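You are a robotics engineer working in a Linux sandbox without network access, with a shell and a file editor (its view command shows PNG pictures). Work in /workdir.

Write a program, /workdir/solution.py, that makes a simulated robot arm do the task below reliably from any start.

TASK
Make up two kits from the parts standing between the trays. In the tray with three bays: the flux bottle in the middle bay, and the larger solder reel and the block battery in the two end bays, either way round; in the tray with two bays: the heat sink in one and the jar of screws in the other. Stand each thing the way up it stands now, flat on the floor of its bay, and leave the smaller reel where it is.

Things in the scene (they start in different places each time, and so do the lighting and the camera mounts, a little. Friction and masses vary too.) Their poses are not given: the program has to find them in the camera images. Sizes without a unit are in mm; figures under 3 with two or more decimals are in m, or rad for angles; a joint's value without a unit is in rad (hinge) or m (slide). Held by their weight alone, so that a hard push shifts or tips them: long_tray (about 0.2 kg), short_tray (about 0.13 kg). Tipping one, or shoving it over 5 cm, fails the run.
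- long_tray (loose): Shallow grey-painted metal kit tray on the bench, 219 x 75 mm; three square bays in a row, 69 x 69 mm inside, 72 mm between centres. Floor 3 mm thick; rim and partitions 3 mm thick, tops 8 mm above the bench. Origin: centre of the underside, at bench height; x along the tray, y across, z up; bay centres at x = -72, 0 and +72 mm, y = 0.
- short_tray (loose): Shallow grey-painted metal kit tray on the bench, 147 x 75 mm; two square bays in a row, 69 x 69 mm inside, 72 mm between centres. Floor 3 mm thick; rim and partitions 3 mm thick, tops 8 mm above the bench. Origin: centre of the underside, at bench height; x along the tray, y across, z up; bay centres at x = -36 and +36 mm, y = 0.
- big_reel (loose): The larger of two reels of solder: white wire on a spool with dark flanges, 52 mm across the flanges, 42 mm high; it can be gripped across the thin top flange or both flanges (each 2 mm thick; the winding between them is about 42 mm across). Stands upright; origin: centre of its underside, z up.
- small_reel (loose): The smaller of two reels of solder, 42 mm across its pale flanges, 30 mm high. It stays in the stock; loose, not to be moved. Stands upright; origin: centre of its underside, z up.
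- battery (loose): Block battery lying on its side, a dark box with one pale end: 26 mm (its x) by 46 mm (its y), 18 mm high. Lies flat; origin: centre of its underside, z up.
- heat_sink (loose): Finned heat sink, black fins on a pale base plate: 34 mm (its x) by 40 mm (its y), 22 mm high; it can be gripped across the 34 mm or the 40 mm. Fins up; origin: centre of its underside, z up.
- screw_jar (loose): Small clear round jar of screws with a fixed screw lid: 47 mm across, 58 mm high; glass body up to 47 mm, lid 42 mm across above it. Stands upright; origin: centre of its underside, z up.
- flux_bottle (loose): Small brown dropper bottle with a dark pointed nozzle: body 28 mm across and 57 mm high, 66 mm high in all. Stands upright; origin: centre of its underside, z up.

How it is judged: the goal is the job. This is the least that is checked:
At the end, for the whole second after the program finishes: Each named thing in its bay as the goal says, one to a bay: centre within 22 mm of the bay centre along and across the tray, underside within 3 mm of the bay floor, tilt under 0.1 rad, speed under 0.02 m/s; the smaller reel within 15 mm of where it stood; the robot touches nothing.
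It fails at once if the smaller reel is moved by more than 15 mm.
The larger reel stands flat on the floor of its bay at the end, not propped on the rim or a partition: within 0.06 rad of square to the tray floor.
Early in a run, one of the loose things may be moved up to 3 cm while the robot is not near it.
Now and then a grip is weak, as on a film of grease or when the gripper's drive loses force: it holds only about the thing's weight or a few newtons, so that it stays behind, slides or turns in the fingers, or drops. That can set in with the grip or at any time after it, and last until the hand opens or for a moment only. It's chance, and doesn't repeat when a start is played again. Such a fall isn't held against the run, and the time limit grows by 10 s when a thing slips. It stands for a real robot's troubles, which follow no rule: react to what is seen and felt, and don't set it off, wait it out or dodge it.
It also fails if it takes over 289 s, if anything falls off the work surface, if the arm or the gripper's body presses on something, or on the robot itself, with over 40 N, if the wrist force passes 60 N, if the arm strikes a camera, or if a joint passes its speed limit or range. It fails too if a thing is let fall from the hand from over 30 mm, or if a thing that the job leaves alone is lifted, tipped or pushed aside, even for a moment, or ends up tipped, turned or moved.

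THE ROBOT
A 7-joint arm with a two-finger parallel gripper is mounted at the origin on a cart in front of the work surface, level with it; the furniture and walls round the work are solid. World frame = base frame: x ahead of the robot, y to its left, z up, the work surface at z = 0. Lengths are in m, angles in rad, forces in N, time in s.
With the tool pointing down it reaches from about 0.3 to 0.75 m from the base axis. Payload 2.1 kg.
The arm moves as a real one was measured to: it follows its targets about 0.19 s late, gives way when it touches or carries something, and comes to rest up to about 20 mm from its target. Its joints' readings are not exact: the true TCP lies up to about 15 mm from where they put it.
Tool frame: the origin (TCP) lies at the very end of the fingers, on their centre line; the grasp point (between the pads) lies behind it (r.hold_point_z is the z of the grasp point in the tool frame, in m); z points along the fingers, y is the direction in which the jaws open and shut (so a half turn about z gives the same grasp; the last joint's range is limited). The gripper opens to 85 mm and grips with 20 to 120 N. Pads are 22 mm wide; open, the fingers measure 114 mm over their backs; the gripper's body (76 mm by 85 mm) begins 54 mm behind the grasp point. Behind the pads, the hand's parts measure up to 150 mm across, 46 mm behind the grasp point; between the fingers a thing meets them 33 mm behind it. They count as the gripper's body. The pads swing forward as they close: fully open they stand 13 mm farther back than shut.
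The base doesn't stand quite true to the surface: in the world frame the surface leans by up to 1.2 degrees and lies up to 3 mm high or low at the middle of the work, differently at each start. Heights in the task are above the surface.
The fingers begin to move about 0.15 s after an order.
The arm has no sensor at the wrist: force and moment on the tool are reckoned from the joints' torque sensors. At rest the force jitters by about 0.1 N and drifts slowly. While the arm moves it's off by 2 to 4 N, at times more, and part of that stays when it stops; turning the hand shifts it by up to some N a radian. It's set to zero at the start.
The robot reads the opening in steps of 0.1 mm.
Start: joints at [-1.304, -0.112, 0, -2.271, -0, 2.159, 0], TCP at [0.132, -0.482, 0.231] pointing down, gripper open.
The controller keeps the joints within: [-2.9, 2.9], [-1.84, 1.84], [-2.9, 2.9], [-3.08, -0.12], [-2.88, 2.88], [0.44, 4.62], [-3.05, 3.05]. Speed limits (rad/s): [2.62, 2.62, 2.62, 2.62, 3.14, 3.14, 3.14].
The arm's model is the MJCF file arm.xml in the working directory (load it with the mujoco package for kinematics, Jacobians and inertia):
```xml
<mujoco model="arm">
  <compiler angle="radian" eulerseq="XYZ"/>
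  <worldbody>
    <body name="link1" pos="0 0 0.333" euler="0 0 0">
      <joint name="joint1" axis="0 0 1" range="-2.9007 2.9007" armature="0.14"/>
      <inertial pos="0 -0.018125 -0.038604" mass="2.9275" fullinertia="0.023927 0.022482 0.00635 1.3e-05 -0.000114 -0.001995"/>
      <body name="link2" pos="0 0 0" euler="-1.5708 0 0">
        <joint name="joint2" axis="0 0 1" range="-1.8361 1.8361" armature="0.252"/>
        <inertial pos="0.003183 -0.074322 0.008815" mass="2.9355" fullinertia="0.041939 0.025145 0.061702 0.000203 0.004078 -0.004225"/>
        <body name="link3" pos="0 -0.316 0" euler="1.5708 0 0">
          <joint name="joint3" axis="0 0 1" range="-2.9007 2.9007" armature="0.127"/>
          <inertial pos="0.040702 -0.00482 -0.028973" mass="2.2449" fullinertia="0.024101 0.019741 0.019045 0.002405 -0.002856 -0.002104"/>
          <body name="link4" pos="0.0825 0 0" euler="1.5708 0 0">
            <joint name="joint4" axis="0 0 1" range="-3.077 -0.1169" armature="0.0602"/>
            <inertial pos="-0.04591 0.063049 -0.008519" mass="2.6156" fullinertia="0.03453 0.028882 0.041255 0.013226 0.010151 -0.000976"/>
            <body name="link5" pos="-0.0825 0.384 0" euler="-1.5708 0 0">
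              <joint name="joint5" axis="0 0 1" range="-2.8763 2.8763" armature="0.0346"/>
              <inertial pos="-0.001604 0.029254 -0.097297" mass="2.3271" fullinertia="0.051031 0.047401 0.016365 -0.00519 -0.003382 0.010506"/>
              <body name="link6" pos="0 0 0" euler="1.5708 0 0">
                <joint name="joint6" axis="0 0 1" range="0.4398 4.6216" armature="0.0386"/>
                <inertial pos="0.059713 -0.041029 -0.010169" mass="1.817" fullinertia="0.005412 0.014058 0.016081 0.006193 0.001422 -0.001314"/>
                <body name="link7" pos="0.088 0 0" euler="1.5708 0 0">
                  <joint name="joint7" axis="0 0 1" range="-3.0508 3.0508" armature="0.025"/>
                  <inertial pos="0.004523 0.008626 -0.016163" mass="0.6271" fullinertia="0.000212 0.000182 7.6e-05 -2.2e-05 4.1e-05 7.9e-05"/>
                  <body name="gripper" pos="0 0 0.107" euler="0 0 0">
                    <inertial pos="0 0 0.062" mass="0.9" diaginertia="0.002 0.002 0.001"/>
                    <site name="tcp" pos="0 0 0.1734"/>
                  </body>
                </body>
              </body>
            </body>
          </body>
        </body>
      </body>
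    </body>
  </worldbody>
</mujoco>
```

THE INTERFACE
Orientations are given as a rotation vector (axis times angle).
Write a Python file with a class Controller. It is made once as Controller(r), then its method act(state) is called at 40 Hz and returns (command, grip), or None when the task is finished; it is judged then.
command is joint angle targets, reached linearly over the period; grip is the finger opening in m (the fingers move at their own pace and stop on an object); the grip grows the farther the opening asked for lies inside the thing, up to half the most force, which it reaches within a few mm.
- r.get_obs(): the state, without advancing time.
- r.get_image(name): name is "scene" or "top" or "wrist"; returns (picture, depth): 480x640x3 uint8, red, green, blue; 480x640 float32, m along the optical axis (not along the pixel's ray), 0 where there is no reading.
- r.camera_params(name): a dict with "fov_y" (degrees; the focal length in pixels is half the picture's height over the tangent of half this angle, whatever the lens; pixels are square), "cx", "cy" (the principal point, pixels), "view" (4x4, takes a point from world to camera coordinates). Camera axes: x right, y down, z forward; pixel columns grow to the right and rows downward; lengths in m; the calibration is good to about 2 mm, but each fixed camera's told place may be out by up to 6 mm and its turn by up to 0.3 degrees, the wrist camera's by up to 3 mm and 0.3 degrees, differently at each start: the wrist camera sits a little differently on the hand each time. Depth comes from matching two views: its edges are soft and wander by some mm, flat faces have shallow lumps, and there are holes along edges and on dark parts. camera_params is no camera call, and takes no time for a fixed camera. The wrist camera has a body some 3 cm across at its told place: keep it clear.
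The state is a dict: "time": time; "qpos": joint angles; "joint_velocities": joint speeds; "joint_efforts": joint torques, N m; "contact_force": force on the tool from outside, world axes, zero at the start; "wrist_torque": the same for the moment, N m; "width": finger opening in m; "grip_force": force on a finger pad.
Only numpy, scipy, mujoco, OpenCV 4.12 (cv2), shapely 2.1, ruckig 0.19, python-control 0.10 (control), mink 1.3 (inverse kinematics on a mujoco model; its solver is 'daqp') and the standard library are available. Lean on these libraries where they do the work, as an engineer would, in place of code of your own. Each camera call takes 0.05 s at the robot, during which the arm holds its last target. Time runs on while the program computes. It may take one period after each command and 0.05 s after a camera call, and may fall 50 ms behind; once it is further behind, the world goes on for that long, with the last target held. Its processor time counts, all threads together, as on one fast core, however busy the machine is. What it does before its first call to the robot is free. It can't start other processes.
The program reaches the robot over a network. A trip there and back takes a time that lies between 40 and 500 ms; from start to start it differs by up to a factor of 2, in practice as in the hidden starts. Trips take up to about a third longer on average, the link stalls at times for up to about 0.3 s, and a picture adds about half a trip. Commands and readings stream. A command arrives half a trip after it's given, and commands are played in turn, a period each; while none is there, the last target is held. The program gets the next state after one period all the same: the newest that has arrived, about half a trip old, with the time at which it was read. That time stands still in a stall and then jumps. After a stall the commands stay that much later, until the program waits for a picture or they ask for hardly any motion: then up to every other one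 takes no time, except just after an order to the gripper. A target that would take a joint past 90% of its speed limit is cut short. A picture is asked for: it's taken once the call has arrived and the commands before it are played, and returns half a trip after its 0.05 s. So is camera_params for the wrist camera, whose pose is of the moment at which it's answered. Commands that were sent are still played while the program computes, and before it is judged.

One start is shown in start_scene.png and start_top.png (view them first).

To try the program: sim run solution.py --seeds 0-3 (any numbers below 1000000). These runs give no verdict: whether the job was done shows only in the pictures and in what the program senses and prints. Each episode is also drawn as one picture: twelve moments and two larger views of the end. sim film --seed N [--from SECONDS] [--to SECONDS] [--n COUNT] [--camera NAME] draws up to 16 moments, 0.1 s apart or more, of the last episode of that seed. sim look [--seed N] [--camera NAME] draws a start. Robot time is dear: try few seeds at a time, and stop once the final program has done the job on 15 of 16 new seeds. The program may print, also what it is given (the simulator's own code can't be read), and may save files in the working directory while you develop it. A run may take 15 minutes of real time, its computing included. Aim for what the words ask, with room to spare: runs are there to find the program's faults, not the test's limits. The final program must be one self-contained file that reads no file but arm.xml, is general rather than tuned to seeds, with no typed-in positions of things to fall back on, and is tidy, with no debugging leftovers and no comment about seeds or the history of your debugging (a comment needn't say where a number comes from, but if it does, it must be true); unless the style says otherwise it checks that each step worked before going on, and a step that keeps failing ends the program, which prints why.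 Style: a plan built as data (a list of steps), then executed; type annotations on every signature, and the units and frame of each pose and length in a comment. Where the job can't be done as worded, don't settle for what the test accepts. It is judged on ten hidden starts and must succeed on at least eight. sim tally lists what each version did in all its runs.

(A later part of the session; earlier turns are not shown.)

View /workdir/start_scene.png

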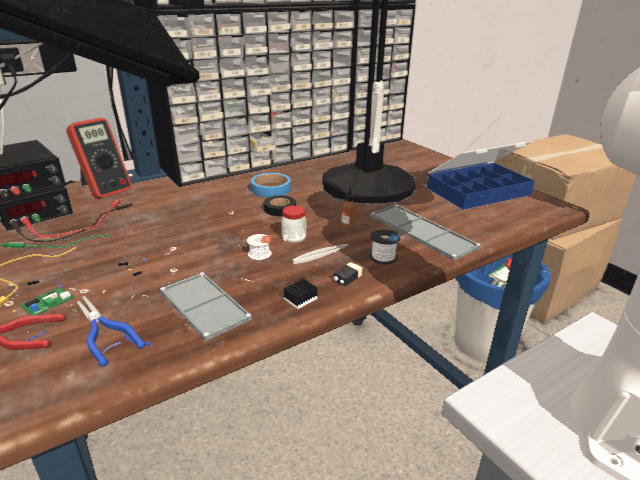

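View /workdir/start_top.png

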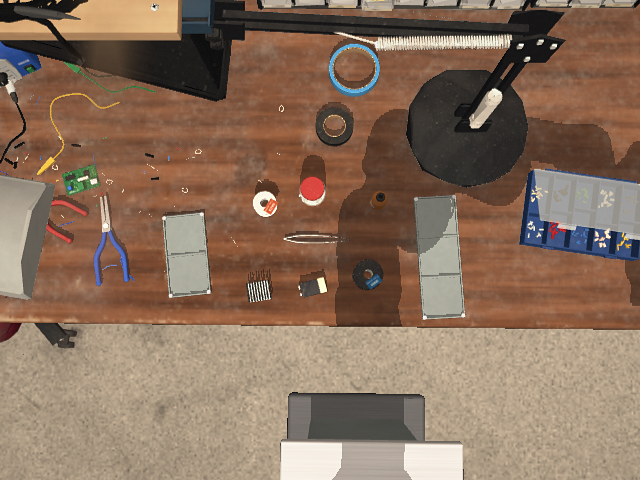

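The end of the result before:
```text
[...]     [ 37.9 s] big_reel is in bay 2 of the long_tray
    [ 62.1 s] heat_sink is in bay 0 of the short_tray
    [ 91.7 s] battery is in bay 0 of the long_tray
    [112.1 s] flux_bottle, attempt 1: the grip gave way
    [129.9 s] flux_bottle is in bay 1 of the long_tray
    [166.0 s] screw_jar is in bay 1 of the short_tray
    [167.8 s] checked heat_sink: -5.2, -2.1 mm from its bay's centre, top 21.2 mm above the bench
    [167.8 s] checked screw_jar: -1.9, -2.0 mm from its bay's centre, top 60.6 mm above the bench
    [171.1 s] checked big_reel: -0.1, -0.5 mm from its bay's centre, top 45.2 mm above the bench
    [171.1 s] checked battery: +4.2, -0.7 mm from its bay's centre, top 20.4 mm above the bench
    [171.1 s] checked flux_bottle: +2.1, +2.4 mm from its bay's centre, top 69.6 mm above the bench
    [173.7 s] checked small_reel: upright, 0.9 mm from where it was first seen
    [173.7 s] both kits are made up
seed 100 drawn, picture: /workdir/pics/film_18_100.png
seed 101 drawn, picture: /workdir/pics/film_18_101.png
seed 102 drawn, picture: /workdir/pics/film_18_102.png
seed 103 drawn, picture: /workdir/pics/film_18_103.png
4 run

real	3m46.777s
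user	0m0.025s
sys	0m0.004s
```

```bash
cd /workdir; md5sum solution.py; sim run solution.py --seeds 104-109 | tee r1.txt | grep -v " is in bay"
```

```text
a8d015398be1c9f8a641848000de1d4f  solution.py
seed 104: ran (146.88 s, 3.77 s of it while the program computed)
  peaks (forces smoothed over 0.04 s; joint_speed as a share of its limit): {'wrist_N': 6.17, 'joint_speed': 0.45}
  printed:
    [139.0 s] checked screw_jar: +2.4, -0.3 mm from its bay's centre, top 60.9 mm above the bench
    [139.0 s] checked heat_sink: -2.6, +0.9 mm from its bay's centre, top 23.6 mm above the bench
    [142.2 s] checked big_reel: +0.0, -0.4 mm from its bay's centre, top 45.3 mm above the bench
    [142.2 s] checked battery: -2.9, +0.0 mm from its bay's centre, top 20.5 mm above the bench
    [142.2 s] checked flux_bottle: -0.9, -0.5 mm from its bay's centre, top 69.7 mm above the bench
    [144.6 s] checked small_reel: upright, 0.3 mm from where it was first seen
    [144.6 s] both kits are made up
seed 105: ran (167.05 s, 3.92 s of it while the program computed)
  peaks (forces smoothed over 0.04 s; joint_speed as a share of its limit): {'wrist_N': 6.49, 'joint_speed': 0.45}
  printed:
    [158.1 s] checked heat_sink: -1.9, +0.5 mm from its bay's centre, top 21.3 mm above the bench
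    [158.1 s] checked screw_jar: +1.4, +0.8 mm from its bay's centre, top 60.5 mm above the bench
    [161.7 s] checked battery: -2.0, +0.2 mm from its bay's centre, top 20.4 mm above the bench
    [161.7 s] checked big_reel: -3.7, -1.2 mm from its bay's centre, top 45.0 mm above the bench
    [161.7 s] checked flux_bottle: -1.0, -1.7 mm from its bay's centre, top 69.2 mm above the bench
    [164.4 s] checked small_reel: upright, 1.2 mm from where it was first seen
    [164.4 s] both kits are made up
seed 106: ran (157.09 s, 4.4 s of it while the program computed)
  peaks (forces smoothed over 0.04 s; joint_speed as a share of its limit): {'wrist_N': 6.62, 'joint_speed': 0.39}
  printed:
    [149.0 s] checked battery: +4.5, -0.6 mm from its bay's centre, top 20.3 mm above the bench
    [149.0 s] checked flux_bottle: -0.3, +0.6 mm from its bay's centre, top 69.2 mm above the bench
    [149.0 s] checked big_reel: +0.3, -0.4 mm from its bay's centre, top 45.1 mm above the bench
    [152.2 s] checked heat_sink: +1.3, +0.8 mm from its bay's centre, top 20.7 mm above the bench
    [152.2 s] checked screw_jar: +0.7, -1.8 mm from its bay's centre, top 60.6 mm above the bench
    [154.7 s] checked small_reel: upright, 1.3 mm from where it was first seen
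    [154.7 s] both kits are made up
seed 107: ran (151.87 s, 4.03 s of it while the program computed)
  peaks (forces smoothed over 0.04 s; joint_speed as a share of its limit): {'wrist_N': 7.36, 'joint_speed': 0.5}
  printed:
    [144.1 s] checked flux_bottle: +1.3, +1.3 mm from its bay's centre, top 69.3 mm above the bench
    [144.1 s] checked big_reel: -1.1, -1.1 mm from its bay's centre, top 45.2 mm above the bench
    [144.1 s] checked battery: +5.1, -0.1 mm from its bay's centre, top 20.4 mm above the bench
    [147.2 s] checked heat_sink: +1.1, +1.0 mm from its bay's centre, top 21.0 mm above the bench
    [147.2 s] checked screw_jar: -0.7, +1.4 mm from its bay's centre, top 60.7 mm above the bench
    [149.6 s] checked small_reel: upright, 0.9 mm from where it was first seen
    [149.6 s] both kits are made up
seed 108: ran (176.17 s, 3.66 s of it while the program computed)
  peaks (forces smoothed over 0.04 s; joint_speed as a share of its limit): {'wrist_N': 7.43, 'joint_speed': 0.43}
  printed:
    [ 61.6 s] heat_sink, attempt 1: the grip gave way
    [167.4 s] checked heat_sink: +1.1, +1.1 mm from its bay's centre, top 21.4 mm above the bench
    [167.4 s] checked screw_jar: -0.4, +1.5 mm from its bay's centre, top 60.3 mm above the bench
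    [170.9 s] checked battery: +6.0, +0.5 mm from its bay's centre, top 20.3 mm above the bench
    [170.9 s] checked flux_bottle: -0.3, +0.1 mm from its bay's centre, top 69.1 mm above the bench
    [170.9 s] checked big_reel: -2.9, -1.3 mm from its bay's centre, top 44.9 mm above the bench
    [173.5 s] checked small_reel: upright, 0.5 mm from where it was first seen
    [173.5 s] both kits are made up
seed 109: ran (180.12 s, 5.12 s of it while the program computed)
  peaks (forces smoothed over 0.04 s; joint_speed as a share of its limit): {'wrist_N': 6.39, 'joint_speed': 0.45}
  printed:
    [110.3 s] big_reel, attempt 1: it has moved in the jaws
    [172.0 s] checked screw_jar: -2.2, +0.1 mm from its bay's centre, top 60.7 mm above the bench
    [172.0 s] checked heat_sink: -4.5, -1.5 mm from its bay's centre, top 21.5 mm above the bench
    [175.3 s] checked flux_bottle: +0.8, +0.7 mm from its bay's centre, top 69.9 mm above the bench
    [175.3 s] checked battery: -4.1, +0.4 mm from its bay's centre, top 20.4 mm above the bench
    [175.3 s] checked big_reel: +0.5, -0.3 mm from its bay's centre, top 45.2 mm above the bench
    [177.8 s] checked small_reel: upright, 0.5 mm from where it was first seen
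    [177.8 s] both kits are made up
seed 104 drawn, picture: /workdir/pics/film_24_104.png
seed 105 drawn, picture: /workdir/pics/film_24_105.png
seed 106 drawn, picture: /workdir/pics/film_24_106.png
seed 107 drawn, picture: /workdir/pics/film_24_107.png
seed 108 drawn, picture: /workdir/pics/film_24_108.png
seed 109 drawn, picture: /workdir/pics/film_24_109.png
6 run
```

```bash
cd /workdir; sim run solution.py --seeds 110-115 | tee r2.txt | grep -v " is in bay"; sim tally; python - <<'E'
import cv2,glob,numpy as np
I=[]
for s in range(100,116):
    i=cv2.imread(glob.glob(f'pics/film_*_{s}.png')[0])[675:];i=np.hstack([i[:,130:470],i[100:350,720:1100].repeat(1,0) if 0 else cv2.resize(i[130:330,880:1100],(495,450))])
    i=(255*(i/255)**.7).astype('u1');cv2.putText(i,str(s),(5,40),0,1.2,(0,255,255),2);I.append(cv2.resize(i,None,fx=.6,fy=.6,interpolation=cv2.INTER_AREA))
cv2.imwrite('m.png',np.vstack([np.hstack(I[k:k+4]) for k in range(0,16,4)]))
E
```

View /workdir/m.png

```text
seed 110: ran (160.17 s, 3.64 s of it while the program computed)
  peaks (forces smoothed over 0.04 s; joint_speed as a share of its limit): {'wrist_N': 9.32, 'joint_speed': 0.42}
  printed:
    [151.5 s] checked big_reel: -0.1, -0.3 mm from its bay's centre, top 45.2 mm above the bench
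    [151.5 s] checked battery: -2.0, -0.4 mm from its bay's centre, top 20.4 mm above the bench
    [151.5 s] checked flux_bottle: +0.7, -0.0 mm from its bay's centre, top 69.2 mm above the bench
    [154.9 s] checked screw_jar: +0.1, -1.4 mm from its bay's centre, top 60.6 mm above the bench
    [154.9 s] checked heat_sink: -0.9, -2.6 mm from its bay's centre, top 20.2 mm above the bench
    [157.5 s] checked small_reel: upright, 0.8 mm from where it was first seen
    [157.5 s] both kits are made up
seed 111: ran (180.59 s, 3.79 s of it while the program computed)
  peaks (forces smoothed over 0.04 s; joint_speed as a share of its limit): {'wrist_N': 10.23, 'joint_speed': 0.41}
  printed:
    [171.8 s] checked big_reel: +0.0, +0.4 mm from its bay's centre, top 45.2 mm above the bench
    [171.8 s] checked flux_bottle: +0.6, -0.6 mm from its bay's centre, top 69.6 mm above the bench
    [171.8 s] checked battery: -5.1, -1.8 mm from its bay's centre, top 20.3 mm above the bench
    [175.1 s] checked heat_sink: +1.6, -0.5 mm from its bay's centre, top 21.5 mm above the bench
    [175.1 s] checked screw_jar: +0.5, -0.5 mm from its bay's centre, top 60.6 mm above the bench
    [177.8 s] checked small_reel: upright, 1.6 mm from where it was first seen
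    [177.8 s] both kits are made up
seed 112: ran (190.67 s, 3.96 s of it while the program computed)
  peaks (forces smoothed over 0.04 s; joint_speed as a share of its limit): {'wrist_N': 6.18, 'joint_speed': 0.47}
  printed:
    [181.9 s] checked heat_sink: +3.2, -0.5 mm from its bay's centre, top 21.7 mm above the bench
    [181.9 s] checked screw_jar: -2.9, +1.2 mm from its bay's centre, top 60.8 mm above the bench
    [185.3 s] checked battery: +4.6, +0.6 mm from its bay's centre, top 20.5 mm above the bench
    [185.3 s] checked flux_bottle: +0.7, -1.5 mm from its bay's centre, top 69.6 mm above the bench
    [185.3 s] checked big_reel: +0.7, -2.7 mm from its bay's centre, top 45.2 mm above the bench
    [188.1 s] checked small_reel: upright, 2.3 mm from where it was first seen
    [188.1 s] both kits are made up
seed 113: ran (150.92 s, 3.34 s of it while the program computed)
  peaks (forces smoothed over 0.04 s; joint_speed as a share of its limit): {'wrist_N': 6.85, 'joint_speed': 0.45}
  printed:
    [142.6 s] checked battery: -2.4, -0.9 mm from its bay's centre, top 20.4 mm above the bench
    [142.6 s] checked big_reel: -0.8, +0.3 mm from its bay's centre, top 45.1 mm above the bench
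    [142.6 s] checked flux_bottle: +0.7, +0.2 mm from its bay's centre, top 69.1 mm above the bench
    [145.7 s] checked heat_sink: +2.4, +0.4 mm from its bay's centre, top 22.1 mm above the bench
    [145.7 s] checked screw_jar: -3.2, +1.4 mm from its bay's centre, top 60.5 mm above the bench
    [148.3 s] checked small_reel: upright, 0.7 mm from where it was first seen
    [148.3 s] both kits are made up
seed 114: ran (155.49 s, 4.07 s of it while the program computed)
  peaks (forces smoothed over 0.04 s; joint_speed as a share of its limit): {'wrist_N': 7.21, 'joint_speed': 0.55}
  printed:
    [147.5 s] checked battery: +1.3, +0.3 mm from its bay's centre, top 20.3 mm above the bench
    [147.5 s] checked big_reel: +1.9, -0.4 mm from its bay's centre, top 45.1 mm above the bench
    [147.5 s] checked flux_bottle: +1.4, +1.8 mm from its bay's centre, top 69.1 mm above the bench
    [150.6 s] checked heat_sink: -0.5, +4.1 mm from its bay's centre, top 21.6 mm above the bench
    [150.6 s] checked screw_jar: -1.4, -1.4 mm from its bay's centre, top 60.4 mm above the bench
    [153.1 s] checked small_reel: upright, 1.5 mm from where it was first seen
    [153.1 s] both kits are made up
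seed 115: ran (164.29 s, 4.47 s of it while the program computed)
  peaks (forces smoothed over 0.04 s; joint_speed as a share of its limit): {'wrist_N': 7.05, 'joint_speed': 0.43}
  printed:
    [155.7 s] checked heat_sink: -0.5, +0.0 mm from its bay's centre, top 21.6 mm above the bench
    [155.7 s] checked screw_jar: -0.8, -1.0 mm from its bay's centre, top 60.4 mm above the bench
    [159.1 s] checked flux_bottle: +1.1, +1.1 mm from its bay's centre, top 69.3 mm above the bench
    [159.1 s] checked battery: +3.5, -0.7 mm from its bay's centre, top 20.2 mm above the bench
    [159.1 s] checked big_reel: +0.8, -1.2 mm from its bay's centre, top 45.1 mm above the bench
    [161.7 s] checked small_reel: upright, 0.8 mm from where it was first seen
    [161.7 s] both kits are made up
seed 110 drawn, picture: /workdir/pics/film_30_110.png
seed 111 drawn, picture: /workdir/pics/film_30_111.png
seed 112 drawn, picture: /workdir/pics/film_30_112.png
seed 113 drawn, picture: /workdir/pics/film_30_113.png
seed 114 drawn, picture: /workdir/pics/film_30_114.png
seed 115 drawn, picture: /workdir/pics/film_30_115.png
6 run
version 1, p0.py: 2 runs, on seeds 0-1; peak wrist force 0 N, highest fall 0 mm, largest shift of a thing to be left alone 0 mm
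version 2, p1.py: 2 runs, on seeds 0-1; peak wrist force 1 N, highest fall 0 mm, largest shift of a thing to be left alone 0 mm
version 3, dbg.py: 2 runs, on seeds 0-1; peak wrist force 10 N, highest fall 70 mm, largest shift of a thing to be left alone 18 mm
version 4, dbg.py: 4 runs, on seeds 2-5; peak wrist force 10 N, highest fall 0 mm, largest shift of a thing to be left alone 0 mm
version 5, inj.py: 4 runs, on seeds 6-9; peak wrist force 13 N, highest fall 12 mm, largest shift of a thing to be left alone 0 mm
version 6, solution.py as it stands: 16 runs, on seeds 100-115; peak wrist force 10 N, highest fall 0 mm, largest shift of a thing to be left alone 0 mm
```

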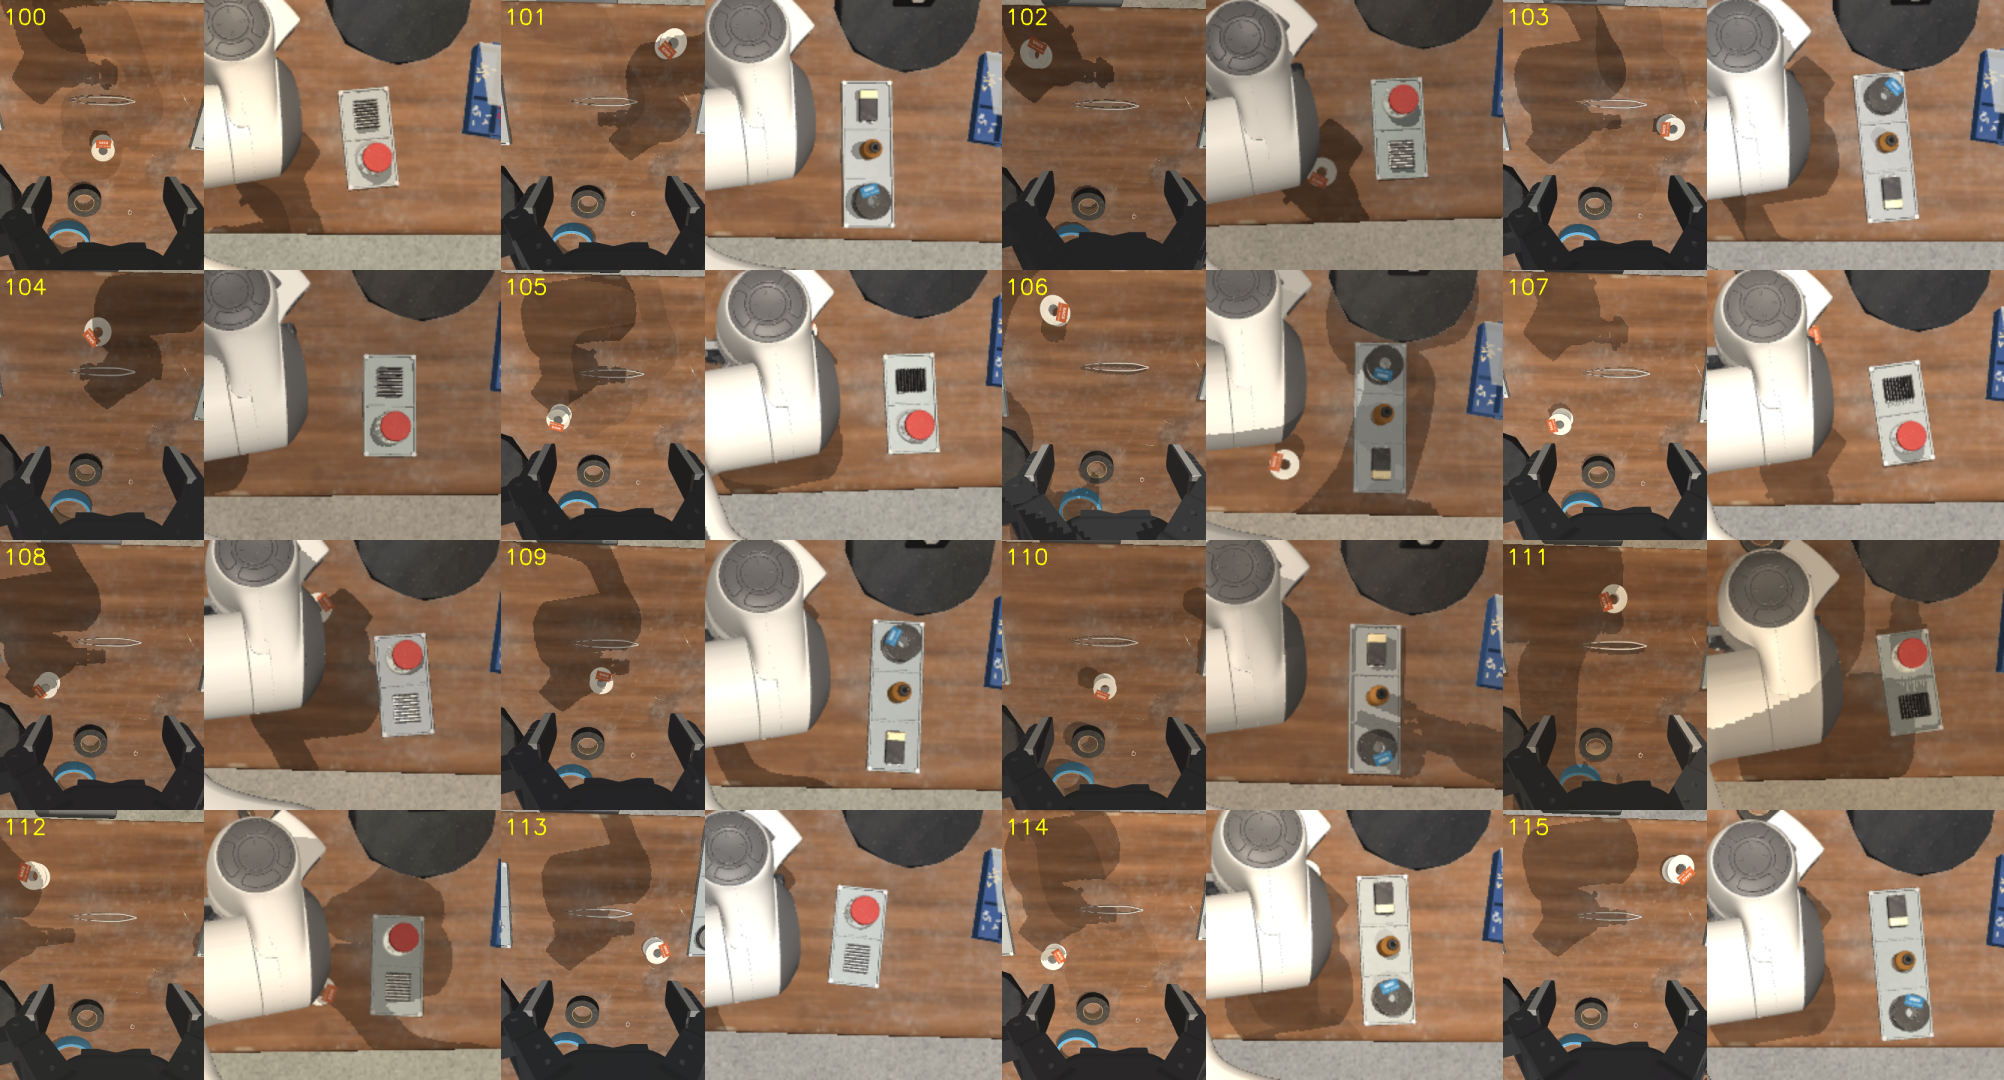

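```bash
cd /workdir; sim film --seed 0 --from 140 --to 165 --n 16 --camera wrist; sim film --seed 1 --from 20 --to 164 --n 16 --camera scene; sim look --seed 0 --camera top; python - <<'E'
import cv2,numpy as np
R=[]
for s in (0,1):
    a=cv2.imread(f'pics/look_{s}.png');b=cv2.resize(cv2.imread(f'pics/film_6_{s}.png')[675:,600:],(640,480))
    R.append(np.hstack([cv2.resize(x[150:340,140:490],None,fx=1.8,fy=1.8) for x in (a,b,cv2.addWeighted(a,.5,b,.5,0))]))
cv2.imwrite('m.png',np.vstack(R))
E
```

View /workdir/m.png

```text
picture: /workdir/pics/part_0_0.png
picture: /workdir/pics/part_1_1.png
picture: /workdir/pics/look_43.png
[ WARN:0@0.013] global loadsave.cpp:275 findDecoder imread_('pics/look_0.png'): can't open/read file: check file path/integrity
Traceback (most recent call last):
  File "<stdin>", line 5, in <module>
cv2.error: OpenCV(4.12.0) /io/opencv/modules/core/src/arithm.cpp:1344: error: (-215:Assertion failed) src1.empty() == src2.empty() in function 'addWeighted'
```

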